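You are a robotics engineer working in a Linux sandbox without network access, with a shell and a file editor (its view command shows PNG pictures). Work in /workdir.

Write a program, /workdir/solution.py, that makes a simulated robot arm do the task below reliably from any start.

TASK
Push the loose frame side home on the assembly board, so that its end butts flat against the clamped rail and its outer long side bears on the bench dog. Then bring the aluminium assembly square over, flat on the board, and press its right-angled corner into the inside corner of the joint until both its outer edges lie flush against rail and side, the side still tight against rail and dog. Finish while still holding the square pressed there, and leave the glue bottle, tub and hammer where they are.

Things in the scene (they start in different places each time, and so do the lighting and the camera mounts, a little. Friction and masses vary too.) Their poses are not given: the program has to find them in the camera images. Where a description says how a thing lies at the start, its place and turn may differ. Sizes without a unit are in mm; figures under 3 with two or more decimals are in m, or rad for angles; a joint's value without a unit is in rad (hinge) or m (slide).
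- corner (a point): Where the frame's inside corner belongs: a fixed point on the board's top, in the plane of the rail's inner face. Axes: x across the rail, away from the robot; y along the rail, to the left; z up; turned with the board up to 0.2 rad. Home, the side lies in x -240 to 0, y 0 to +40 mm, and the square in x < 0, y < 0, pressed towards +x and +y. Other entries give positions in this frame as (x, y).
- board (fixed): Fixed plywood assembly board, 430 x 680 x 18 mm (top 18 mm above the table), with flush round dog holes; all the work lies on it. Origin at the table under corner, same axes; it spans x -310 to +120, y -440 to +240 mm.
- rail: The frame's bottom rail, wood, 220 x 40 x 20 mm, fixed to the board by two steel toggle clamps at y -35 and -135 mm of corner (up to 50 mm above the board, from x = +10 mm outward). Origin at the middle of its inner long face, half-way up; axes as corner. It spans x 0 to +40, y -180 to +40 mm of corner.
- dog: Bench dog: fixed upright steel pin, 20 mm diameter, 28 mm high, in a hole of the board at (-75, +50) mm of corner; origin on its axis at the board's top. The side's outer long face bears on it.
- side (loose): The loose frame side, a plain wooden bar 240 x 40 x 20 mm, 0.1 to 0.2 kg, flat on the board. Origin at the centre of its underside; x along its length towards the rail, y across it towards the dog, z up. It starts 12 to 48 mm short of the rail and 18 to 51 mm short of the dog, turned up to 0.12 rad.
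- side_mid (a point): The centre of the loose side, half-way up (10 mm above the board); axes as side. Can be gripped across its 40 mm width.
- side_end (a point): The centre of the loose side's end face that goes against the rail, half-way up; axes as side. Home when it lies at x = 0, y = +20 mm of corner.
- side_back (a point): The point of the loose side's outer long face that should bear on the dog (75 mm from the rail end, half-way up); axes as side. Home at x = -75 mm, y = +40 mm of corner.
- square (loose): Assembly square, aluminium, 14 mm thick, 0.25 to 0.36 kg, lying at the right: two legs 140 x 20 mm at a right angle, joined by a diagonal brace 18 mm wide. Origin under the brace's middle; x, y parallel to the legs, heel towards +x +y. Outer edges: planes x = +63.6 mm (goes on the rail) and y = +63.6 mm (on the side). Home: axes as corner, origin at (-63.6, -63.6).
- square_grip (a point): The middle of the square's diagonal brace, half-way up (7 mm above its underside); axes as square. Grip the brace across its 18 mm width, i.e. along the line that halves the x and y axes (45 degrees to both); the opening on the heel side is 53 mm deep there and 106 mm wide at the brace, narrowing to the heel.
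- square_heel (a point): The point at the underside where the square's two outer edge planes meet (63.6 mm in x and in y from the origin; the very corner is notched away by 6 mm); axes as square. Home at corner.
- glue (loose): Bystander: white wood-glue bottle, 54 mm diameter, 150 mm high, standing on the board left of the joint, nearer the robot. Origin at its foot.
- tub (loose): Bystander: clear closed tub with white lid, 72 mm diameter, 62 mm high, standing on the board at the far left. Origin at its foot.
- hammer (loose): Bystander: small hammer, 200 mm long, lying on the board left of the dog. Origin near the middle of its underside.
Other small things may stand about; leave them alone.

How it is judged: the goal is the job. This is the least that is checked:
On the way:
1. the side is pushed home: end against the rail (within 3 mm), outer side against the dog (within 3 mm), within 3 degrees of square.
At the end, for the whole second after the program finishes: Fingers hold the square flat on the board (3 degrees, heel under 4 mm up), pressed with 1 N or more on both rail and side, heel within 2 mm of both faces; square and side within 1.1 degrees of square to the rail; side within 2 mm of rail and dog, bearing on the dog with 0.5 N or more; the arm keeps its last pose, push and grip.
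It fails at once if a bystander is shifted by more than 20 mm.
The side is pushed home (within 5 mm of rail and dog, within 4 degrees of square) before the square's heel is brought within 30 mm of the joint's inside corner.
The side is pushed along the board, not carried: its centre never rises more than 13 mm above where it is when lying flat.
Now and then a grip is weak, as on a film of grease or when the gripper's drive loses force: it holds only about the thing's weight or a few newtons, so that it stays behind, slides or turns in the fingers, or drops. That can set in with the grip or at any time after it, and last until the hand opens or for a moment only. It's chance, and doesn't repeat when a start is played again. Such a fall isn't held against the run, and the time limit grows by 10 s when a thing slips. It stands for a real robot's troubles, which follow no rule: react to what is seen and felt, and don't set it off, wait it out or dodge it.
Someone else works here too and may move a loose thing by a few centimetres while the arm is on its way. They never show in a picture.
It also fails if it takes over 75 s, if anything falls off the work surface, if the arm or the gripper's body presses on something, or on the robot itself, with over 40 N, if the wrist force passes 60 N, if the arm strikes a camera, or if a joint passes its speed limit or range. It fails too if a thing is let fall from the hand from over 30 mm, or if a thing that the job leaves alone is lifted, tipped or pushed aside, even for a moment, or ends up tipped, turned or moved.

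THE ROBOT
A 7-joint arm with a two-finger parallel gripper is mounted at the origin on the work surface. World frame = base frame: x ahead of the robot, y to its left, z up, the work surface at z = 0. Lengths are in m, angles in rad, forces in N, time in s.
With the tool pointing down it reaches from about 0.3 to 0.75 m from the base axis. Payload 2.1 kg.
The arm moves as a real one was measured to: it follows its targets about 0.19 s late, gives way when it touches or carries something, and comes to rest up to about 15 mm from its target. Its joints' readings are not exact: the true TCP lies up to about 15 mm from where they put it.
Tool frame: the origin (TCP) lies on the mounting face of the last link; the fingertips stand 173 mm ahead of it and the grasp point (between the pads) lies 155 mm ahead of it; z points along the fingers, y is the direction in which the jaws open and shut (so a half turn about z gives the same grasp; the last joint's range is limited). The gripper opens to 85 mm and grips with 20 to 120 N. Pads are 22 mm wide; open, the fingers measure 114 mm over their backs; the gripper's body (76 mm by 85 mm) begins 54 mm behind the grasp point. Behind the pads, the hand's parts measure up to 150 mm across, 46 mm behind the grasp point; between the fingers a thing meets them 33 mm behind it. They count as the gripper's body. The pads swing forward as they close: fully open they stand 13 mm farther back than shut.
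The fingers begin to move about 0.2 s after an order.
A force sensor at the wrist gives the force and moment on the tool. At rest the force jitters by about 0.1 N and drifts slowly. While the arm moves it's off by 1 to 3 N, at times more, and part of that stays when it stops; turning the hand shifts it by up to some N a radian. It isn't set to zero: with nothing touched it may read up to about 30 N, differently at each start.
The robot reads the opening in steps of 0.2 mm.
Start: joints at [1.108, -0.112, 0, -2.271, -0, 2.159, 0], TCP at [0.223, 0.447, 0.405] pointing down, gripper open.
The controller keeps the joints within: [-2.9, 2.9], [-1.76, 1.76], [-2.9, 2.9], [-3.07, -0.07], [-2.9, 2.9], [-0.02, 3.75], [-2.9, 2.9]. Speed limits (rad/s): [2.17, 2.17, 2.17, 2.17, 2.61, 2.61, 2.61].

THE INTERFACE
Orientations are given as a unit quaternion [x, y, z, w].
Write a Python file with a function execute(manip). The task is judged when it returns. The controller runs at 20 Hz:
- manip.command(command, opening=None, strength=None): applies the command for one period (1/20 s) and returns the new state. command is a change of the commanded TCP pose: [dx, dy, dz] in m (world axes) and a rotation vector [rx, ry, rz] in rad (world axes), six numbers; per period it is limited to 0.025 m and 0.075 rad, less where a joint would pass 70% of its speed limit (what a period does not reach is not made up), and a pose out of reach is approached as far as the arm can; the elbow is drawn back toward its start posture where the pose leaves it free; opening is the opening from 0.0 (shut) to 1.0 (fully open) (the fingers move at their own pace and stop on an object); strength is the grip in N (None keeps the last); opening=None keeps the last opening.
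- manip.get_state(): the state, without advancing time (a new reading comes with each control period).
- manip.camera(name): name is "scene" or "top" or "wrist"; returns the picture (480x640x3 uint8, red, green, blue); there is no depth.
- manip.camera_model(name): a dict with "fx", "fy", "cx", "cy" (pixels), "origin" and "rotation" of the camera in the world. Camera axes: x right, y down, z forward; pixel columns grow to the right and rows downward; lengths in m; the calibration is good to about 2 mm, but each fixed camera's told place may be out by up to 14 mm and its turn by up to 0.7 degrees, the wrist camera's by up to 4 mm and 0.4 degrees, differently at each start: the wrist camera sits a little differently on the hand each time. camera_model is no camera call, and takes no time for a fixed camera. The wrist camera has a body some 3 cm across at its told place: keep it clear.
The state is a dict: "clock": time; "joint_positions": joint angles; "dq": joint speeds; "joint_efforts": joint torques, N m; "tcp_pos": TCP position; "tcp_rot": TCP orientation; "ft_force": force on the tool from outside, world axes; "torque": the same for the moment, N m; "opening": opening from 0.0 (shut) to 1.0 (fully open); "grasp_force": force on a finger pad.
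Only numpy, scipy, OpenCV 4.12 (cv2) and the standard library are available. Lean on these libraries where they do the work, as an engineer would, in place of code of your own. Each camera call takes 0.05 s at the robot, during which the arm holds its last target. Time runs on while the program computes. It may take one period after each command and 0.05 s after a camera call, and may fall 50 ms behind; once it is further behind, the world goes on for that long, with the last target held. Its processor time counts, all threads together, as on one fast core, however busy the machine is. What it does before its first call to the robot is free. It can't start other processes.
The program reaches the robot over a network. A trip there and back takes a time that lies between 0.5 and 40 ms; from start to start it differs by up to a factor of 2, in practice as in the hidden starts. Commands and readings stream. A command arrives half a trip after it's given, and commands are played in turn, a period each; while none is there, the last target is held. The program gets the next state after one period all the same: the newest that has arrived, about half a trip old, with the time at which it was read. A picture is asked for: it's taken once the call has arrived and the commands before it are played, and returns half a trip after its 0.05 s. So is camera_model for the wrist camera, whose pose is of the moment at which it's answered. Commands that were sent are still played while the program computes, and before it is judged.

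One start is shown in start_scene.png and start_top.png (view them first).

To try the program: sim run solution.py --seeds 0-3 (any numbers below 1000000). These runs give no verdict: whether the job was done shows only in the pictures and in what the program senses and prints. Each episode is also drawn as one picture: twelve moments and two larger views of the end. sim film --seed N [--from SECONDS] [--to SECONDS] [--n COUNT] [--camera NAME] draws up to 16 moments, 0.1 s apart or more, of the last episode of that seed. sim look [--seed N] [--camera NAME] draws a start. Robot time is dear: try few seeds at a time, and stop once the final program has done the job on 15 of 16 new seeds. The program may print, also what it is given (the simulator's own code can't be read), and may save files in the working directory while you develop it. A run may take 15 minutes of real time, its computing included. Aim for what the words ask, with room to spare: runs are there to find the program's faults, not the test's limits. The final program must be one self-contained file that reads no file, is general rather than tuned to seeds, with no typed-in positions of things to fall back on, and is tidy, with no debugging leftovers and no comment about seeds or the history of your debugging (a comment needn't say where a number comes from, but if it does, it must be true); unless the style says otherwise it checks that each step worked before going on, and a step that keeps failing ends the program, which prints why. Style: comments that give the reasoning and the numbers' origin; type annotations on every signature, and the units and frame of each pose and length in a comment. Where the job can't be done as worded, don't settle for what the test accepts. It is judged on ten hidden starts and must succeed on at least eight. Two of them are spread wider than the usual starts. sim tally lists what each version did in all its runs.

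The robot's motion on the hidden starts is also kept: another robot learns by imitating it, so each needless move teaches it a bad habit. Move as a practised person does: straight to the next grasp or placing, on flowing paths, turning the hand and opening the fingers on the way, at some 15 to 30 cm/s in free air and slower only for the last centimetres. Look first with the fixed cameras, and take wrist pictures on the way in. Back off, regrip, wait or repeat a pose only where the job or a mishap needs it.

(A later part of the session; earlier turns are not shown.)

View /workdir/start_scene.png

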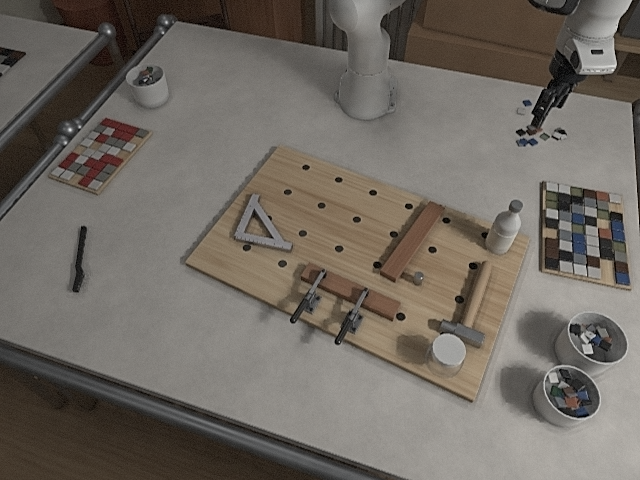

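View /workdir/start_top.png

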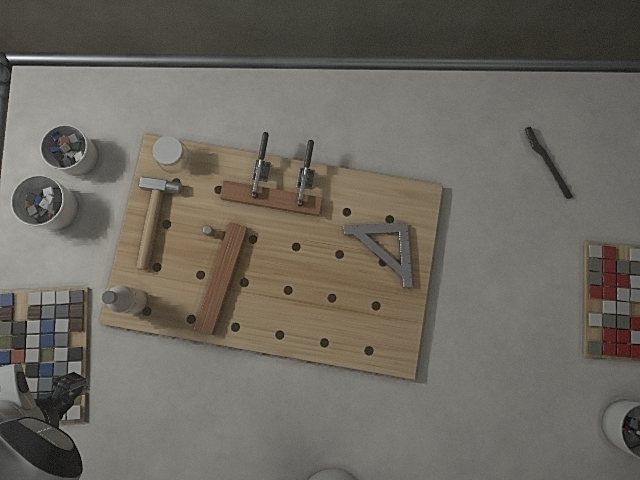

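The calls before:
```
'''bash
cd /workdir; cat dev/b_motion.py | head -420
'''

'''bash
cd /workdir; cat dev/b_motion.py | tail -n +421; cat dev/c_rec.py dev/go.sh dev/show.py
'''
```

```text


# ------------------------------------------------------------------------------------------------
# Moving
# ------------------------------------------------------------------------------------------------

PERIOD = 0.05  # s
FINGER_LENGTH = 0.173  # m from the TCP to the fingertips
FULL_OPENING = 0.085  # m
HAND_AXES = np.array([0, 1, 2, 5])  # where a hand pose's entries sit in a six-axis command
HAND_DOWN = np.diag([1.0, -1.0, -1.0])  # the tool's axes in the board frame at yaw 0
# How the arm follows, fitted to test moves: aim(t - DEAD_TIME) = pose + DRAG pose' + INERTIA pose''.
DEAD_TIME, DRAG, INERTIA = 0.075, 0.14, 0.016  # s, s, s^2
# Joint friction leaves the arm some 5 mm and 1 degree off that; PID feedback takes it out.
# The hand swings readily along y and in tilt, so the gains are lower there.
GAIN = np.array([0.6, 0.25, 0.5, 0.3, 0.3, 0.5])  # position, then rotation; board axes
RESET_RATE, DAMPING = 2.0, 0.08 * GAIN  # 1/s, s
RESET_LIMIT = np.array([0.004] * 3 + [0.02] * 3)  # m, rad; larger errors are lag and pass by themselves
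# The fingertips give way by roughly 1.5, 2.5 and 1 mm/N along x, y and z, so these rates settle
# a force at some 2.5/s, slow enough for the arm's lag.
FORCE_RATE = np.array([0.0035, 0.006, 0.0022])  # m/s per N, board axes
TWIST_RATE = 0.08  # rad/s per N m
FORCE_LIMIT = 45.0  # N; short of the 60 N that the wrist may take


def ease(share: float | Array) -> Array:
    """A smooth step from 0 to 1; its peak speed is 1.57 times its mean."""
    return (1 - np.cos(np.pi * np.clip(share, 0, 1))) / 2


@dataclass
class Stroke:
    """One smooth move. Strokes add up, so that a correction blends into the move under way."""
    change: Array  # of the hand pose (m, m, m, rad), board frame
    start: float  # s of commanded time
    duration: float  # s

    def progress(self, time: float) -> Array:
        """The part of the change that is made by this commanded time (s)."""
        return self.change * ease((time - self.start) / self.duration)


def mount_by_fingers(view: View, width: float) -> Array | None:
    """The wrist camera's true origin (m, tool frame), from where the open pads' tips show.

    The view's pose is the told one in the tool frame; width (m) is the opening. Each of three pad
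    edges fixes a plane that the camera lies in. None if they do not stand out against wood.
    """
    # The pads swing on links, 13 mm back at full opening; a parabola is close to that arc.
    tip = FINGER_LENGTH - 0.013 * width * (width - 0.016) / (FULL_OPENING * (FULL_OPENING - 0.016))
    inner = np.linspace(-0.006, 0.006, 8)
    across = np.outer([-1, 1], width / 2 + np.linspace(0.002, 0.005, 4)).ravel()
    # Points on the edge, its direction, and the way off the pad: each inner edge, then the near ones.
    edges = [(np.column_stack([inner, np.full(8, side * width / 2)]), [1, 0, 0], [0, -side, 0]) for side in (1, -1)]
    edges.append((np.column_stack([np.full(8, -0.011), across]), [0, 1, 0], [-1, 0, 0]))
    offsets = np.arange(-0.008, 0.008, 0.00017)  # m; half a pixel at the fingertips
    told = view.pose.origin
    for _ in range(3):
        planes, distances, clean = [], [], True
        for points, along, outward in edges:
            points = at_height(points, tip)
            colours, _ = view.sample(points[:, None] + np.outer(offsets, outward))
            found, strength = falling_edges(colours[..., 2] - colours[..., 0], offsets)  # grey to warm
            plane = np.cross(along, points[0] - view.pose.origin)
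            planes.append(plane)
            distances.append(-np.median(found) * (plane @ outward))
            clean &= ((strength > 8) & (np.abs(found - np.median(found)) < 0.0007)).sum() >= 6
        view.pose = Frame(view.pose.axes, view.pose.origin + np.linalg.solve(planes, distances))
    # The task allows the mount 4 mm of error; much more than that is a false edge.
    return view.pose.origin if clean and np.abs(view.pose.origin - told).max() < 0.006 else None


class Follower:
    """A model of the lagging arm, free of friction and contact: where the hand should be by now."""

    def __init__(self, clock: float, pose: Array) -> None:
        self.clock, self.pose, self.speed = clock, pose.copy(), np.zeros(4)  # s; a hand pose, its rate
        self.clocks, self.aims = np.array([clock]), pose[None].copy()  # the latest commands

    def record(self, clock: float, aim: Array) -> None:
        """Note a command that moves the aim to this hand pose in the period from clock (s)."""
        self.clocks = np.append(self.clocks[-12:], np.maximum([clock, clock + PERIOD], self.clocks[-1]))
        self.aims = np.vstack([self.aims[-12:], self.aims[-1], aim])

    def advance(self, clock: float) -> None:
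        """Run the model on to clock (s)."""
        times, step = np.linspace(self.clock, clock, 2 + int((clock - self.clock) / 0.01), retstep=True)
        for aim in np.transpose([np.interp(times[1:] - DEAD_TIME, self.clocks, axis) for axis in self.aims.T]):
            self.speed += step * (aim - self.pose - DRAG * self.speed) / INERTIA
            self.pose += step * self.speed
        self.clock = clock

    def shift(self, change: Array) -> None:
        """Move the whole motion by a change of hand pose."""
        self.pose += change
        self.aims += change

    def pin(self, axes: Array, hand: Array) -> None:
        """Put the model at rest at a hand pose along the axes marked true."""
        self.pose[axes] = self.aims[:, axes] = hand[axes]
        self.speed[axes] = 0


class Arm:
    """Leads the fingertips along strokes in the board frame, or by force along chosen axes."""

    def __init__(self, manip: Any, board: Frame, mount: Frame, wrist_model: dict[str, Any]) -> None:
        """board: the board frame in the world. mount: the wrist camera in the tool frame."""
        self.manip, self.board, self.mount, self.wrist_model = manip, board, mount, wrist_model
        self.told_mount, self.mount_origins = mount, []  # the latter as the fingers have shown them
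        self.registered = False  # whether a wrist picture has tied the board to the arm's readings
        self.state = manip.get_state()
        self.aim = np.zeros(4)  # the hand pose asked for now; hand() unwinds its yaw about this one
        self.aim = self.hand()
        self.follower = Follower(self.state["clock"], self.aim)
        self.lead = np.zeros(4)  # how far the commands have run ahead of a hand that is held up
        self.strokes: list[Stroke] = []
        self.time = 0.0  # s of commanded time, which stands still during pictures
        self.climb = 0.0  # m/s, upward speed asked for besides the strokes
        self.error = np.zeros(6)  # position (m) and rotation vector (rad) still to go, board frame
        self.feedback = np.zeros(6)  # the proportional and derivative terms now in the commands
        self.push = np.full(3, np.nan)  # N to exert along the board's axes; NaN: follow the strokes
        self.let_turn = False  # whether the yaw gives way to the twist on the hand
        self.zero = np.zeros(4)  # what load() would read with nothing touched
        self.zero = self.load()
        self.opening, self.strength = FULL_OPENING, 60.0  # m, N

    def tool(self, state: dict[str, Any] | None = None) -> Frame:
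        """The tool frame in the board frame."""
        state = state or self.state
        return self.board.inverse() @ Frame.of(state["tcp_rot"], state["tcp_pos"])

    def hand(self, tool: Frame | None = None) -> Array:
        """The measured hand pose; its yaw runs on past a half turn as the wrist's does."""
        tool = tool or self.tool()
        tips = tool.origin + FINGER_LENGTH * tool.axes[:, 2]
        return np.append(tips, self.aim[3] + wrap(tool.heading() - self.aim[3]))

    def goal(self) -> Array:
        """The hand pose at which the strokes under way will end."""
        return self.aim + sum(stroke.change - stroke.progress(self.time) for stroke in self.strokes)

    def time_left(self) -> float:
        """Seconds until the strokes under way have ended."""
        return max([stroke.start + stroke.duration - self.time for stroke in self.strokes], default=0.0)

    def width(self) -> float:
        """The measured opening (m)."""
        return self.state["opening"] * FULL_OPENING

    def load(self) -> Array:
        """What the hand exerts, less the zero: force (N, board frame) and twist about its axis (N m)."""
        force = self.board.axes.T @ self.state["ft_force"]
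        twist = -self.tool().axes[:, 2] @ self.board.axes.T @ self.state["torque"]
        return -np.append(force, twist) - self.zero

    def wrist_joint(self, pose: Array) -> float:
        """The last joint's angle (rad) at a hand pose: pointing down, the arm's bearing less the yaw."""
        x, y, _ = self.board.axes @ pose[:3] + self.board.origin
        return float(np.arctan2(y, x) - self.board.heading() - pose[3])

    def add(self, change: Array, duration: float, delay: float = 0.0) -> None:
        """Add a level stroke: change is (x, y, yaw) in m and rad, board frame; times in s."""
        self.strokes.append(Stroke(np.insert(change, 2, 0.0), self.time + delay, duration))

    def steer(self, pose: Array, duration: float) -> None:
        """Bend the strokes under way so that they end at the x, y and yaw of a hand pose."""
        self.add(np.delete(pose - self.goal(), 2), duration)

    def seek_height(self, z: float, speed: float) -> None:
        """Head for fingertip height z (m) in the next period, at up to speed (m/s), without jerks."""
        gap = z - self.aim[2]
        wanted = np.sign(gap) * min(speed, np.sqrt(2 * 0.3 * abs(gap)), abs(gap) / (2 * PERIOD))
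        self.climb += np.clip(wanted - self.climb, -0.7 * PERIOD, 0.7 * PERIOD)

    def halt(self) -> None:
        """Drop all strokes and pushes. The hand glides to its aim, except where something holds it up."""
        held_up = ~np.isnan(self.push) | (np.abs(self.load()[:3]) > [8.0, 8.0, 3.0])  # N; above friction
        self.rest(np.append(held_up, self.let_turn))
        self.strokes, self.climb, self.let_turn = [], 0.0, False
        self.push[:] = np.nan

    def rest(self, axes: Array) -> None:
        """Along the axes marked true, make the aim what the hand's pose is."""
        hand = self.hand()
        self.lead[axes] += (self.aim - hand)[axes]
        self.aim[axes] = hand[axes]
        self.follower.pin(axes, hand)
        self.error[HAND_AXES[axes]] = self.feedback[HAND_AXES[axes]] = 0

    def step(self) -> None:
        """Command one period."""
        tool, load, clock = self.tool(), self.load(), self.state["clock"]
        if np.linalg.norm(load[:3]) > FORCE_LIMIT:
            raise Failure(f"the hand met a force of {np.linalg.norm(load[:3]):.0f} N")
        elapsed = max(clock - self.follower.clock, PERIOD)
        self.follower.advance(clock)
        yielding = np.append(~np.isnan(self.push), self.let_turn)
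        self.rest(yielding)

        planned = np.array([0, 0, self.climb * PERIOD, 0])
        for stroke in self.strokes:
            planned += stroke.progress(self.time + PERIOD) - stroke.progress(self.time)
        self.time += PERIOD
        self.strokes = [stroke for stroke in self.strokes if stroke.start + stroke.duration > self.time]
        by_force = np.append(np.clip(FORCE_RATE * (self.push - load[:3]), -0.03, 0.03), -TWIST_RATE * load[3])
        planned = np.where(yielding, by_force * PERIOD, planned)
        self.aim += planned
        self.follower.record(clock, self.aim)

        # Feedback compares the hand with where its lag should have it, not with the aim.
        due = self.follower.pose
        upright = Rotation.from_euler("z", due[3]).as_matrix() @ HAND_DOWN
        error = np.append((due - self.hand(tool))[:3], Rotation.from_matrix(upright @ tool.axes.T).as_rotvec())
        feedback = GAIN * error + DAMPING * (error - self.error) / elapsed
        move = feedback - self.feedback + RESET_RATE * PERIOD * np.clip(error, -RESET_LIMIT, RESET_LIMIT)
        self.error, self.feedback = error, feedback
        # Once a push has ended its lead is taken back, or the hand would spring forward on release.
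        unwound = np.where(yielding, 0.0, np.clip(0.4 * self.lead, -0.006, 0.006))
        self.lead -= unwound
        move[HAND_AXES] += planned - unwound

        # Turns are meant about the fingertips, while the robot turns about its TCP.
        shift = move[:3] - np.cross(move[3:], FINGER_LENGTH * tool.axes[:, 2])
        self.state = self.manip.command(np.append(self.board.axes @ shift, self.board.axes @ move[3:]),
                                        opening=self.opening / FULL_OPENING, strength=self.strength)

    def look(self) -> tuple[View, Array]:
        """Take a wrist picture and correct the board's pose by it; returns it and its hand pose."""
        before = self.state
        image = self.manip.camera("wrist")
        after = self.state = self.manip.get_state()
        # The picture is about 0.06 s older than the reading that follows it.
        share = 1 - 0.06 / max(after["clock"] - before["clock"], PERIOD)
        first, second = self.tool(before), self.tool(after)
        turn = Rotation.from_matrix(second.axes @ first.axes.T).as_rotvec()
        tool = Frame(Rotation.from_rotvec(share * turn).as_matrix() @ first.axes,
                     first.origin + share * (second.origin - first.origin))
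        view = View(image, self.wrist_model, self.told_mount)
        # The mount's error would go straight into the fingertips' height, so it is measured.
        if self.width() > 0.05 and (origin := mount_by_fingers(view, self.width())) is not None:
            self.mount_origins.append(origin)
            self.mount = Frame(self.mount.axes, np.median(self.mount_origins, axis=0))
        told = view.pose = tool @ self.mount
        # Boxes in the tool frame (m) around each finger and around the linkage behind them.
        inner = self.width() / 2 - 0.004
        for box in ([(-0.015, 0.015), (inner, inner + 0.024), (0.110, 0.178)],
                    [(-0.015, 0.015), (-inner, -inner - 0.024), (0.110, 0.178)],
                    [(-0.021, 0.060), (-0.085, 0.085), (0.080, 0.126)]):
            view.hide(np.array(list(product(*box))) @ tool.axes.T + tool.origin)
        # At first the fixed cameras' errors are in the pose too; later only the drift of the arm's.
        holes = view.register(0.004, 0.005) if self.registered else view.register(0.015, 0.012)
        # In a fast turn the doubt in the picture's time would pass for a turn of the board.
        if not self.registered or np.linalg.norm(turn) < 0.05:
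            old = self.hand()
            self.board = self.board @ told @ view.pose.inverse()
            # The hand has not moved by this, only its coordinates: the caller steers it anew.
            change = self.hand() - old
            self.aim += change
            self.follower.shift(change)
        self.registered |= holes >= 3
        return view, self.hand(view.pose @ self.mount.inverse())


# ------------------------------------------------------------------------------------------------
# The job
# ------------------------------------------------------------------------------------------------

CRUISE_SPEED = 0.19  # m/s, a stroke's mean in free air, so 0.3 m/s at its peak
SLIDE_SPEED = 0.12  # m/s, a stroke's mean with a thing on the board
TURN_SPEED = 0.8  # rad/s, mean; the peak stays under the controller's 1.5 rad/s
WRIST_RANGE = 2.83  # rad; the last joint stops at 2.9
# Fingertip heights above the board, m.
CRUISE_HEIGHT = 0.095  # clears the 50 mm clamps and shows the wrist camera several holes
OVERVIEW_HEIGHT = 0.190  # shows the wrist camera both ends of the side
CLEAR_HEIGHT = 0.036  # clears side, square and the 28 mm dog
# The bottle was seen no nearer than y = 150 mm and x = -200 mm (board frame). Left of this y (m)
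# the hand, 75 mm to either side, keeps its height until it is right above its target.
BOTTLE_ZONE = 0.045
BEAR_DOWN = -4.0  # N along z that keep a sliding thing flat: more than the sensor's error in motion
WEAK_GRIP = 15.0  # N on a pad; any less is too near the 11 N with which the square is pressed
PARKING = np.array([-0.130, -0.190, 0.0])  # a place where the square is clear of the side's grip
TRIES = 6  # for each of the two things


class Mishap(Exception):
    """A step went wrong in a way that another try can mend; the message says how."""


@dataclass(frozen=True)
class Grip:
    """How a thing is held and pressed home."""
    width: float  # m between the pads when holding
    opening: float  # m between the pads on the way down
    height: float  # m, fingertips above the board
    strength: float  # N
    press: float  # N, along each of x and y
    ends_hidden: bool = False  # whether the wrist camera sees neither end of the thing from there


# These openings leave 13 mm to either side; that is the middle of the room inside the square.
SIDE_GRIP = Grip(width=0.040, opening=0.066, height=0.007, strength=60.0, press=5.0)
SQUARE_GRIP = Grip(width=0.018, opening=0.044, height=0.004, strength=80.0, press=8.0)
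# For a side that lies beyond the dog, where one finger comes down next to the hammer's handle.
NARROW_GRIP = replace(SIDE_GRIP, opening=0.058, ends_hidden=True)


def hand_for(place: Array, hold: Array, z: float) -> Array:
    """The hand pose at height z (m) for a thing's place; hold is the hand's (x, y, yaw) in its frame."""
    return np.append(placed(hold[:2], place), [z, place[2] + hold[2]])


def hold_of(hand: Array, place: Array) -> Array:
    """The hand's (x, y, yaw) in the frame of a thing at place (m, rad)."""
    return np.append(turned(hand[:2] - place[:2], -place[2]), hand[3] - place[2])


def place_of(hand: Array, hold: Array) -> Array:
    """The place of a thing that is held so at a hand pose."""
    yaw = hand[3] - hold[2]
    return np.append(hand[:2] - turned(hold[:2], yaw), yaw)


def side_is_home(place: Array, end_slack: float) -> bool:
    """Whether the side is within end_slack (m) of the rail, 2.5 mm of the dog and 2 degrees of square."""
    end, back = placed(np.array([SIDE_END, [0.045, 0.020]]), place)  # m, board frame
    return bool(abs(end[0]) < end_slack and abs(back[1] - 0.040) < 0.0025 and abs(place[2]) < np.radians(2))


def square_is_within(place: Array, distance: float, angle: float) -> bool:
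    """Whether the square is within distance (m, along x and along y) and angle (rad) of home."""
    return bool((np.abs(place - SQUARE.home) < [distance, distance, angle]).all())


def way_round_dog(place: Array) -> list[Array]:
    """The places that the side must pass to get to the right of the dog; usually none."""
    x, y = placed(SIDE_END, place)
    behind = DOG[0] - DOG_RADIUS - 0.022  # m; here the end's corners pass the dog with over 10 mm to spare
    ends = []  # (x, y, yaw) of the end, board frame
    if y > DOG[1]:
        # While the end draws back, the tail swings to the right and takes the hand away from the bottle.
        ends.append((min(x, behind), y, 0.45))
    if y > DOG[1] or (x < DOG[0] and y > 0.015):
        ends.append((behind, 0.005, 0.0))
    return [np.append((x, y) - turned(SIDE_END, yaw), yaw) for x, y, yaw in ends]


def plan_slide(start: Array, goal: Array) -> tuple[Array, float, float, float]:
    """The shortest slide of the square between two places that keeps it off rail, clamps and side.

    It is made of two overlapping strokes by way of a via point, and a turn. Returns that point
    (m, board frame), the duration (s), and the shares of it at which the turn starts and ends.
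    """
    share = np.linspace(0, 1, 21)[:, None]
    middle = (start[:2] + goal[:2]) / 2
    vias = np.array([middle, *product(np.linspace(-0.21, -0.03, 7), np.linspace(-0.34, -0.10, 7))])[:, None]
    paths = start[:2] + ease(share / 0.7) * (vias - start[:2]) + ease((share - 0.3) / 0.7) * (goal[:2] - vias)
    lengths = np.linalg.norm(np.diff(paths, axis=1), axis=-1).sum(axis=1)
    outline = np.vstack([SQUARE.loops[0], SQUARE.rim[::8]])
    options = []
    for begin, end in ((0.0, 0.9), (0.0, 0.65), (0.2, 0.9), (0.35, 0.9), (0.2, 0.7)):
        yaws = start[2] + (goal[2] - start[2]) * ease((share - begin) / (end - begin))
        points = paths[:, :, None] + turned(outline, yaws)
        gaps = np.min([box_distance(points, box).min(axis=2) for box in (RAIL_BOX, CLAMPS_BOX, SIDE_HOME_BOX)], axis=0)
        # 20 mm of room cover the arm's tracking error; where the start has less, it must not shrink.
        shortfall = np.maximum(min(0.020, gaps[0, 0]) - gaps.min(axis=1), 0)
        durations = np.maximum(0.4 + lengths / SLIDE_SPEED, abs(goal[2] - start[2]) / TURN_SPEED / (end - begin))
        costs = durations + 5 * lengths + 500 * shortfall
        best = costs.argmin()
        options.append((costs[best], (vias[best, 0], float(durations[best]), begin, end)))
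    return min(options, key=lambda option: option[0])[1]


class Job:
    """The task's steps, and what is known of where the two things lie."""

    def __init__(self, manip: Any) -> None:
        """Survey the board with the fixed cameras."""
        self.manip = manip
        wrist_model, state = manip.camera_model("wrist"), manip.get_state()
        mount = (Frame.of(state["tcp_rot"], state["tcp_pos"]).inverse()
                 @ Frame.of(wrist_model["rotation"], wrist_model["origin"]))
        views = {name: self.fixed_view(name) for name in ("top", "scene")}
        rough = find_board(views["top"])
        boards = {name: register_fixed(view, rough) for name, view in views.items()}
        self.cameras = {name: views[name].pose for name in views if boards[name] is not None}  # board frame
        if not self.cameras:
            raise Failure("the board's holes cannot be made out")
        # The two cameras' mounts err independently, so their mean is the better guess.
        self.arm = Arm(manip, level_frame(*np.mean([boards[name] for name in self.cameras], axis=0)),
                       mount, wrist_model)
        self.places: dict[Thing, Array] = {}
        for thing in (SIDE, SQUARE):
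            place = next((p for name in self.cameras if (p := views[name].locate(thing)) is not None), None)
            if place is None:
                raise Failure(f"the {thing.name} is not to be seen on the board")
            self.places[thing] = place
        self.hold = np.zeros(3)  # the hand's (x, y, yaw) in the frame of the thing that it is after
        self.grip = SIDE_GRIP
        self.held_width = 0.0  # m, the opening when the fingers had closed
        self.side_done = False

    def fixed_view(self, name: str) -> View:
        """A fixed camera's picture, with its told pose in the world."""
        model = self.manip.camera_model(name)
        return View(self.manip.camera(name), model, Frame.of(model["rotation"], model["origin"]))

    def survey(self, thing: Thing, anywhere: bool) -> Array | None:
        """A thing's place by the fixed cameras; the scene camera first, as the arm hides less from it."""
        for name in reversed(self.cameras):
            view = self.fixed_view(name)
            view.pose = self.cameras[name]
            place = view.track(thing, self.places[thing])
            if place is None and anywhere:
                place = view.locate(thing)
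            if place is not None:
                self.note(thing, place)
                return self.places[thing]
        return None
```

```text
    def note(self, thing: Thing, place: Array) -> None:
        """Keep a new place, its yaw running on from the old one."""
        old = self.places[thing][2]
        self.places[thing] = np.append(place[:2], old + wrap(place[2] - old))

    def reach(self, thing: Thing) -> None:
        """Bring the open fingers down around a thing in one arc, following it with the wrist camera."""
        arm, grip = self.arm, self.grip

        def target() -> Array:
            """The hand pose for the grip, by the latest sighting."""
            return hand_for(self.places[thing], self.hold, grip.height)

        def miss(pose: Array) -> float:
            """Level distance (m) from the target; a turn counts by its effect 60 mm from the axis."""
            off = pose - target()
            return float(np.hypot(*off[:2]) + 0.06 * abs(off[3]))

        def head_for_target() -> None:
            """Add a stroke for what the strokes under way would miss the target by."""
            off = target() - arm.goal()
            arm.steer(target(), max(0.25 + np.hypot(*off[:2]) / CRUISE_SPEED, abs(off[3]) / TURN_SPEED))

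        # From among the things on the board, the way to anywhere else starts straight up.
        confirmed = miss(arm.aim) < 0.006 and arm.aim[2] < grip.height + 0.004  # still around it
        if not confirmed:
            while arm.aim[2] < CLEAR_HEIGHT - 0.008:
                arm.seek_height(CRUISE_HEIGHT, 0.15)
                arm.step()
        head_for_target()

        misses, next_look, deadline = 0, arm.time, arm.time + arm.time_left() + 6.0
        while not confirmed or arm.hand()[2] > grip.height + 0.0015:
            if arm.time > deadline:
                raise Mishap(f"the hand does not get down to the {thing.name}")
            away, hand = miss(arm.aim), arm.hand()
            if hand[2] > CLEAR_HEIGHT - 0.005:
                arm.opening = grip.opening
                arm.zero += 0.3 * arm.load()  # nothing is touched up here
            elif arm.load()[2] < -4.0:
                if hand[2] > thing.height / 2 + 0.002:
                    raise Mishap(f"a finger came down on something beside or on the {thing.name}")
                break  # the fingertips have met the board a little early

            # Pictures once the thing is in view, the last one just above it: it may yet be moved.
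            if not confirmed and away < 0.06 and arm.time >= next_look:
                view, seen_from = arm.look()
                place = view.track(thing, self.places[thing], grip.ends_hidden)
                if place is not None and arm.registered:
                    self.note(thing, place)
                    confirmed = seen_from[2] < CLEAR_HEIGHT + 0.022 and miss(seen_from) < 0.010
                    misses = 0
                elif (misses := misses + 1) >= 2 and (misses > 4 or self.survey(thing, True) is None):
                    raise Mishap(f"the wrist camera does not find the {thing.name}")
                head_for_target()
                next_look = arm.time + 0.35

            # Down a funnel whose neck opens only when the fingers are known to straddle the thing.
            gap = (grip.opening - grip.width) / 2
            if confirmed and miss(hand) < gap * (0.6 if hand[2] > CLEAR_HEIGHT - 0.008 else 0.85):
                floor = grip.height
            elif misses:
                floor = CRUISE_HEIGHT
            else:
                floor = min(CLEAR_HEIGHT - 0.004 + 1.2 * away, max(CRUISE_HEIGHT, arm.aim[2]))
            if arm.aim[1] > BOTTLE_ZONE and away > 0.015:
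                floor = max(floor, arm.aim[2])
            # Down to about 4 cm/s where a finger could meet the thing's top.
            sink = np.interp(arm.aim[2], [0, 0.035, 0.1], [0.02, 0.055, 0.2])
            arm.seek_height(floor, 0.15 if floor > arm.aim[2] else sink)
            arm.step()

    def close(self, thing: Thing) -> None:
        """Close the fingers, and check that it is the thing that they hold."""
        arm, grip = self.arm, self.grip
        arm.opening, arm.strength = 0.0, grip.strength
        widths = []
        while len(widths) < 8 or widths[-3] - widths[-1] > 0.0005:
            arm.seek_height(grip.height, 0.03)
            arm.step()
            widths.append(arm.width())
        arm.climb = 0.0
        self.held_width = arm.width()
        if abs(arm.width() + 0.002 - grip.width) > 0.004:  # a firm grip reads about 2 mm narrow
            raise Mishap(f"the fingers closed to {1000 * arm.width():.0f} mm on the {thing.name}")
        arm.push[2] = BEAR_DOWN
        if self.check_hold(thing) > 0.015:
            raise Mishap(f"the {thing.name} is gripped too far from the intended spot")

    def check_hold(self, thing: Thing) -> float:
        """See how the thing lies in the hand; returns how far (m) it has shifted there."""
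        view, hand = self.arm.look()
        due = place_of(hand, self.hold)
        place = view.refine(thing, due, due if self.grip.ends_hidden else None)
        if place is None:
            raise Mishap(f"the {thing.name} is not seen where the hand should have it")
        self.places[thing], self.hold = place, hold_of(hand, place)
        return float(np.hypot(*(place - due)[:2]) + 0.06 * abs(place[2] - due[2]))

    def step_holding(self, thing: Thing) -> None:
        """One period with a thing in the hand, feeling for a failing grip or an obstacle."""
        arm = self.arm
        arm.step()
        self.places[thing] = place_of(arm.hand(), self.hold)
        if arm.state["grasp_force"] < WEAK_GRIP or abs(arm.width() - self.held_width) > 0.003:
            raise Mishap(f"the grip on the {thing.name} gave way")
        if np.linalg.norm(arm.load()[:2]) > 22.0:
            raise Mishap(f"the {thing.name} ran into something")

    def release(self) -> None:
        """Stop pushing and open the fingers until they are clear of the thing."""
        arm, grip = self.arm, self.grip
        arm.halt()
        arm.opening = grip.opening
        for _ in range(20):
            if arm.width() > grip.width + 0.010:
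                break
            arm.step()
        arm.zero += arm.load()

    def slide(self, thing: Thing, goal: Array) -> None:
        """Follow the strokes under way towards a place, checking the hold on the way and near the end."""
        arm = self.arm
        for left in [*np.arange(arm.time_left() - 1.3, 1.0, -1.3), 0.3]:  # s before the end
            while arm.time_left() > left:
                self.step_holding(thing)
            if self.check_hold(thing) > 0.008:
                raise Mishap(f"the {thing.name} slipped in the fingers")
            arm.steer(hand_for(goal, self.hold, 0.0), max(0.3, min(left, 1.0)))

    def press_home(self, thing: Thing) -> None:
        """Close the last gap on the diagonal, and press along x and y until both stops bear."""
        arm, grip = self.arm, self.grip
        # The stroke ends 3 mm short, unless a thing that was gripped anew lies nearer already.
        short = np.clip(self.places[thing][:2], thing.home[:2] - 0.003, thing.home[:2])
        near = hand_for(np.append(short, thing.home[2]), self.hold, 0.0)
        arm.steer(near, 0.3 + np.linalg.norm((near - arm.goal())[:2]) / 0.06)
        while arm.time_left() > 0.1:
            self.step_holding(thing)
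            # Turning has shifted the sensor's zero, so it is taken anew short of the stops. It then
            # holds the sliding friction too, and what is pressed beyond it goes into the stops.
            if (thing.home - self.places[thing])[:2].min() > 0.008:
                arm.zero += 0.3 * arm.load() * [1, 1, 0, 1]
        arm.strokes = []
        # Bearing down less now, so that it is the stops that take the push and not the board.
        arm.push[:] = grip.press, grip.press, BEAR_DOWN / 2
        track, steady = [], 0
        while steady < (6 if thing is SQUARE else 2):
            self.step_holding(thing)
            load = arm.load()
            track.append(self.places[thing])
            if len(track) > 6 / PERIOD or (track[-1] - thing.home)[:2].max() > 0.008:
                raise Mishap(f"the {thing.name} does not come to bear on both stops")
            # The square's long edge finds the rail's direction better than any picture does. The
            # side's short end cannot, and the push on the dog would twist it, so its yaw is held.
            arm.let_turn |= thing is SQUARE and load[:2].min() > 0.5 * grip.press
            settled = (len(track) > 5 and (np.abs(track[-1] - track[-5]) < [0.0004, 0.0004, 0.002]).all()
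                       and load[:2].min() > 0.75 * grip.press)
            if thing is SQUARE:
                # Touching with one end of an edge only, 60 mm from the hand, would twist by 0.5 N m.
                settled = settled and abs(load[3]) < 0.3 and -6.0 < load[2] < 0.0
            steady = steady + 1 if settled else 0
        self.check_hold(thing)

    def choose_side_hold(self) -> None:
        """Choose a grip across the side, with room for the fingers beside the other things."""
        place = self.places[SIDE]
        if place[1] > BOTTLE_ZONE:
            # As far from the bottle as the dog allows: at home it is then 14 mm from the finger.
            self.grip, self.hold = NARROW_GRIP, np.array([0.010, 0.0, 0.0])
            return
        others = np.vstack([placed(SQUARE.rim, self.places[SQUARE]), DOG - [0.0, DOG_RADIUS]])
        others = turned(others - place[:2], -place[2])  # m, side's frame
        half = SIDE_GRIP.opening / 2 + 0.015  # m to the fingers' backs

        def room(x: float) -> float:
            return min(box_distance(others, (x - 0.012, x + 0.012, -half, half)).min(), 0.008)

        # From 28 mm behind the middle on, the wrist camera sees the tail, and so any slip lengthwise.
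        along = max((-0.028, -0.045, -0.060, -0.075, -0.090), key=room)
        self.grip, self.hold = SIDE_GRIP, np.array([along, 0.0, 0.0])

    def bring_side_home(self) -> None:
        """Grip the side, slide it against rail and dog, and let go."""
        arm = self.arm
        self.choose_side_hold()
        self.reach(SIDE)
        self.close(SIDE)
        short = SIDE.home - [0.010, 0.010, 0.0]
        if (short - self.places[SIDE])[:2].max() > 0:
            delay = 0.0
            for place in [*way_round_dog(self.places[SIDE]), short]:
                way = np.delete(hand_for(place, self.hold, 0.0) - arm.goal(), 2)
                duration = max(0.5 + np.hypot(*way[:2]) / SLIDE_SPEED, 2 * abs(way[2]) / TURN_SPEED)
                arm.add(way, duration, delay)
                delay += 0.75 * duration  # the overlap rounds each corner by a few millimetres
            self.slide(SIDE, short)
        self.press_home(SIDE)
        # With the ends unseen the lengthwise place is reckoned from afar; the force has shown contact.
        if not side_is_home(self.places[SIDE], 0.006 if self.grip.ends_hidden else 0.0025):
            raise Mishap("the side stopped short of rail or dog")
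        self.release()
        self.side_done = True

    def choose_square_hold(self) -> tuple[Array, bool]:
        """Choose the way round to grip the brace and to turn, for the least turning of the wrist.

        Returns the place to slide the square to, and whether that is the one just short of home.
        It is not when the wrist's range allows only part of the turn in one grip.
        """
        arm, place = self.arm, self.places[SQUARE]
        # With 24 mm to each stop the heel is still more than 30 mm from the corner.
        short = SQUARE.home - [0.024, 0.024, 0.0]
        options = []
        for laps, half_turns in product((-1, 0, 1), range(-2, 3)):
            start = np.append(place[:2], wrap(place[2]) + 2 * np.pi * laps)
            hold = np.array([0.0, 0.0, -np.pi / 4 + np.pi * half_turns])
            grasp = hand_for(start, hold, 0.0)
            for goal, partial in ((short, False), (PARKING + [0, 0, start[2] / 2], True)):
                ends = (grasp, hand_for(goal, hold, 0.0))
                if max(abs(arm.wrist_joint(pose)) for pose in ends) < WRIST_RANGE:
                    turning = abs(grasp[3] - arm.aim[3]) + 2 * abs(start[2])  # with the square it counts double
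                    options.append((partial, turning, start, hold, goal))
        self.grip = SQUARE_GRIP
        partial, _, self.places[SQUARE], self.hold, goal = min(options, key=lambda option: option[:2])
        return goal, not partial

    def slide_square(self, goal: Array) -> None:
        """Slide the held square to a place, turning it on the way."""
        arm = self.arm
        start = self.places[SQUARE]
        via, duration, begin, end = plan_slide(start, goal)
        way = hand_for(goal, self.hold, 0.0) - arm.goal()
        arm.add(np.append(via - start[:2], 0.0), 0.7 * duration)
        arm.add(np.append(way[:2] - (via - start[:2]), 0.0), 0.7 * duration, 0.3 * duration)
        arm.add(np.array([0.0, 0.0, way[3]]), (end - begin) * duration, begin * duration)
        self.slide(SQUARE, goal)

    def side_stays_home(self, pressed: bool) -> bool:
        """Check on the side with the fixed cameras. If they cannot see it, it stays as it was left.

        With the square pressed home against it, the only gap that it can have is at the rail.
        """
        place = self.survey(SIDE, False)
        if place is not None:
            # These cameras err by up to about 3 mm lengthwise, 4 mm across and 3 degrees.
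            gap, across, turn = SIDE.home - place
            if gap > 0.003 or (not pressed and (abs(across) > 0.007 or abs(turn) > np.radians(4))):
                print("The side has been moved from home.")
                self.side_done = False
        return self.side_done

    def bring_square_home(self) -> bool:
        """Grip the square, slide it into the joint and press. False: let go with the job unfinished."""
        arm = self.arm
        goal, last_leg = self.choose_square_hold()
        self.reach(SQUARE)
        self.close(SQUARE)
        if self.side_stays_home(pressed=False):
            if not square_is_within(self.places[SQUARE], 0.030, 0.06):  # else it was gripped anew there
                self.slide_square(goal)
            if last_leg:
                self.press_home(SQUARE)
                # Force and twist have shown it flush; this catches it bearing on something else.
                if not square_is_within(self.places[SQUARE], 0.004, np.radians(2)):
                    raise Mishap("the square is not seen in the corner")
                if self.side_stays_home(pressed=True):
                    self.step_holding(SQUARE)  # a last feel of the grip, after the pictures
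                    return True
        # The side must be pushed again, or the turn needs a second grip: the square makes room.
        if self.places[SQUARE][1] > PARKING[1] + 0.030:
            arm.halt()
            arm.push[2] = BEAR_DOWN
            self.slide_square(np.append(PARKING[:2], self.places[SQUARE][2]))
        while arm.time_left() > 0:
            self.step_holding(SQUARE)
        self.release()
        return False

    def recover(self, thing: Thing) -> None:
        """After a mishap: let go, and find the thing again, from higher up if need be."""
        arm = self.arm
        self.release()
        for height in (arm.aim[2], CRUISE_HEIGHT, OVERVIEW_HEIGHT):
            while arm.aim[2] < height - 0.002:
                arm.seek_height(height, 0.2)
                arm.step()
            arm.climb = 0.0
            place = arm.look()[0].track(thing, self.places[thing])
            if place is not None:
                self.note(thing, place)
                return
        if self.survey(thing, True) is None:
            raise Failure(f"the {thing.name} is lost from sight")

    def run(self) -> None:
        """Work on the side until it is home, then on the square until it is pressed in."""
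        tries = {SIDE: 0, SQUARE: 0}
        while True:
            thing = SQUARE if self.side_done else SIDE
            tries[thing] += 1
            if tries[thing] > TRIES:
                raise Failure(f"the {thing.name} is not home after {TRIES} tries")
            try:
                if thing is SIDE:
                    self.bring_side_home()
                elif self.bring_square_home():
                    return
            except Mishap as mishap:
                print(f"{self.arm.state['clock']:.1f} s: {mishap}")
                self.recover(thing)


def execute(manip: Any) -> None:
    """Do the job; on success the arm is left holding the square pressed into the joint."""
    try:
        job = Job(manip)
        job.run()
    except Failure as failure:
        print(f"Stopped: {failure}.")
        return
    x, y, z, _ = job.arm.load()
    print(f"Done: the square is held with {x:.1f} N towards the rail, {y:.1f} N towards the side, {-z:.1f} N down.")


_exec=execute
def INJECT(manip): pass
STOP=60
def execute(manip):
    import pickle,zlib,traceback
    L=[];P=[];U=np.array([1e3,1e3,57.3])
    np.set_printoptions(precision=1,suppress=True,linewidth=200)
    st=Arm.step
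    def step(a):
        if a.state['clock']>STOP: raise Failure('dev stop')
        st(a); L.append(dict(t=a.state["clock"],hand=a.hand(),aim=a.aim.copy(),err=a.error.copy(),load=a.load(),zero=a.zero.copy(),w=a.width(),gf=a.state["grasp_force"],q=a.state["joint_positions"],push=a.push.copy(),raw=a.state))
    Arm.step=step
    lk=Arm.look; reg=View.register; last={}
    def register(v,*x):
        n=reg(v,*x); last["n"]=n; return n
    View.register=register
    def look(a):
        b0=a.tool(); s0=a.state; h0=a.hand(); v,h=lk(a)
        P.append(dict(t=a.state["clock"],im=v.image.astype("u1"),clear=v.clear>0,lens=v.lens,pose=(v.pose.axes,v.pose.origin),n=last["n"],fits=[],before=s0,after=a.state,hand=h,board=(a.board.axes,a.board.origin),mount=(a.mount.axes,a.mount.origin))); v.rec=P[-1]
        return v,h
    Arm.look=look
    fv=Job.fixed_view
    def fixed_view(j,n):
        v=fv(j,n); P.append(dict(t=manip.get_state()["clock"],im=v.image.astype("u1"),clear=v.clear>0,lens=v.lens,n=-1,fits=[],hand=np.zeros(4))); v.rec=P[-1]; return v
    Job.fixed_view=fixed_view
    rf=View.refine
    def refine(v,t,p,*a):
        r=rf(v,t,p,*a); v.rec["fits"].append((t.name,p.copy(),r)); v.rec["pose"]=(v.pose.axes,v.pose.origin); return r
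    View.refine=refine
    ev=[]
    for n in ("reach","close","slide","press_home","recover"):
        def mk(n,f):
            def g(j,t,*a):
                ev.append("%s(%s)@%.1f"%(n,t.name[:2],j.arm.state["clock"])); return f(j,t,*a)
            return g
        setattr(Job,n,mk(n,getattr(Job,n)))
    INJECT(manip)
    try: _exec(manip)
    except BaseException:
        print(traceback.format_exc()); pickle.dump((L,P,[],{}),open('/workdir/data/rfail.pkl','wb'))
    print(" ".join(ev))
    tail=[]
    for _ in range(20):
        s=manip.command(np.zeros(6)); tail.append(s)
    end={n:manip.camera(n) for n in("wrist","scene")}
    k=zlib.crc32(P[0]["im"].tobytes())%100000
    print("REC",k,"F after 1s",tail[-1]["ft_force"]-L[-1]["raw"]["ft_force"],"gf",tail[-1]["grasp_force"])
    pickle.dump((L,P,tail,end),open("/workdir/data/r%d.pkl"%k,"wb"))
cd /workdir; cat dev/a_vision.py dev/b_motion.py > solution.py; cat solution.py dev/c_rec.py > dev/rec.py; sim run dev/rec.py --seeds $1
import sys,pickle; sys.path.insert(0,"."); sys.path.insert(0,"dev")
from solution import *
np.set_printoptions(precision=1,suppress=True,linewidth=220)
L,P,tail,end=pickle.load(open(f"data/r{sys.argv[1]}.pkl","rb"))
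U4=np.array([1e3,1e3,1e3,57.3]);U=U4[1:]
t0,t1,k=(float(sys.argv[2]),float(sys.argv[3]),int(sys.argv[4])) if len(sys.argv)>2 else (0,0,1)
for l in L[::k]:
    if t0<l["t"]<t1: print("%.2f"%l["t"],l["hand"]*U4,"e",l["err"][:3]*1e3,l["err"][3:]*57.3,"F",l["load"][:3],"%.2f w%.1f g%.0f q7 %.2f"%(l["load"][3],l["w"]*1e3,l["gf"],l["q"][6]),"z",l["zero"][:3])
out=[]
for p in P:
    print("pic %.2f n=%d"%(p["t"],p["n"]),p["hand"]*U4,[(n,None if r is None else r*U) for n,a,r in p["fits"]],(p["board"][1]*1e3,Rotation.from_matrix(p["board"][0]).as_rotvec()*57.3) if "board" in p else "")
    im=p["im"].copy(); im[~p["clear"],2]+=60
    if "pose" in p:
        v=View(im,dict(fx=p["lens"][0,0],fy=p["lens"][1,1],cx=p["lens"][0,2],cy=p["lens"][1,2]),Frame(*p["pose"]))
        for n,a,r in p["fits"]:
            t=SIDE if n=="side" else SQUARE
            for l in t.loops: cv2.polylines(im,[(v.project(at_height(placed(l,a if r is None else r),t.height))*16).astype("i4")],True,(255,0,0) if r is None else (0,255,0),1,cv2.LINE_AA,4)
        for h in v.project(at_height(HOLES,0.)): cv2.circle(im,tuple(h.round().clip(-999,999).astype(int)),2,(255,0,0),-1)
    cv2.putText(im,"%.1f n=%d"%(p["t"],p["n"]),(5,25),0,.8,(255,255,0),2); out.append(im)
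out=[cv2.resize(o,(480,360),interpolation=cv2.INTER_AREA) for o in out+list(end.values())]
while len(out)%4: out.append(out[0]*0)
cv2.imwrite("pics/m.png",np.vstack([np.hstack(out[i:i+4]) for i in range(0,len(out),4)])[...,::-1])
```

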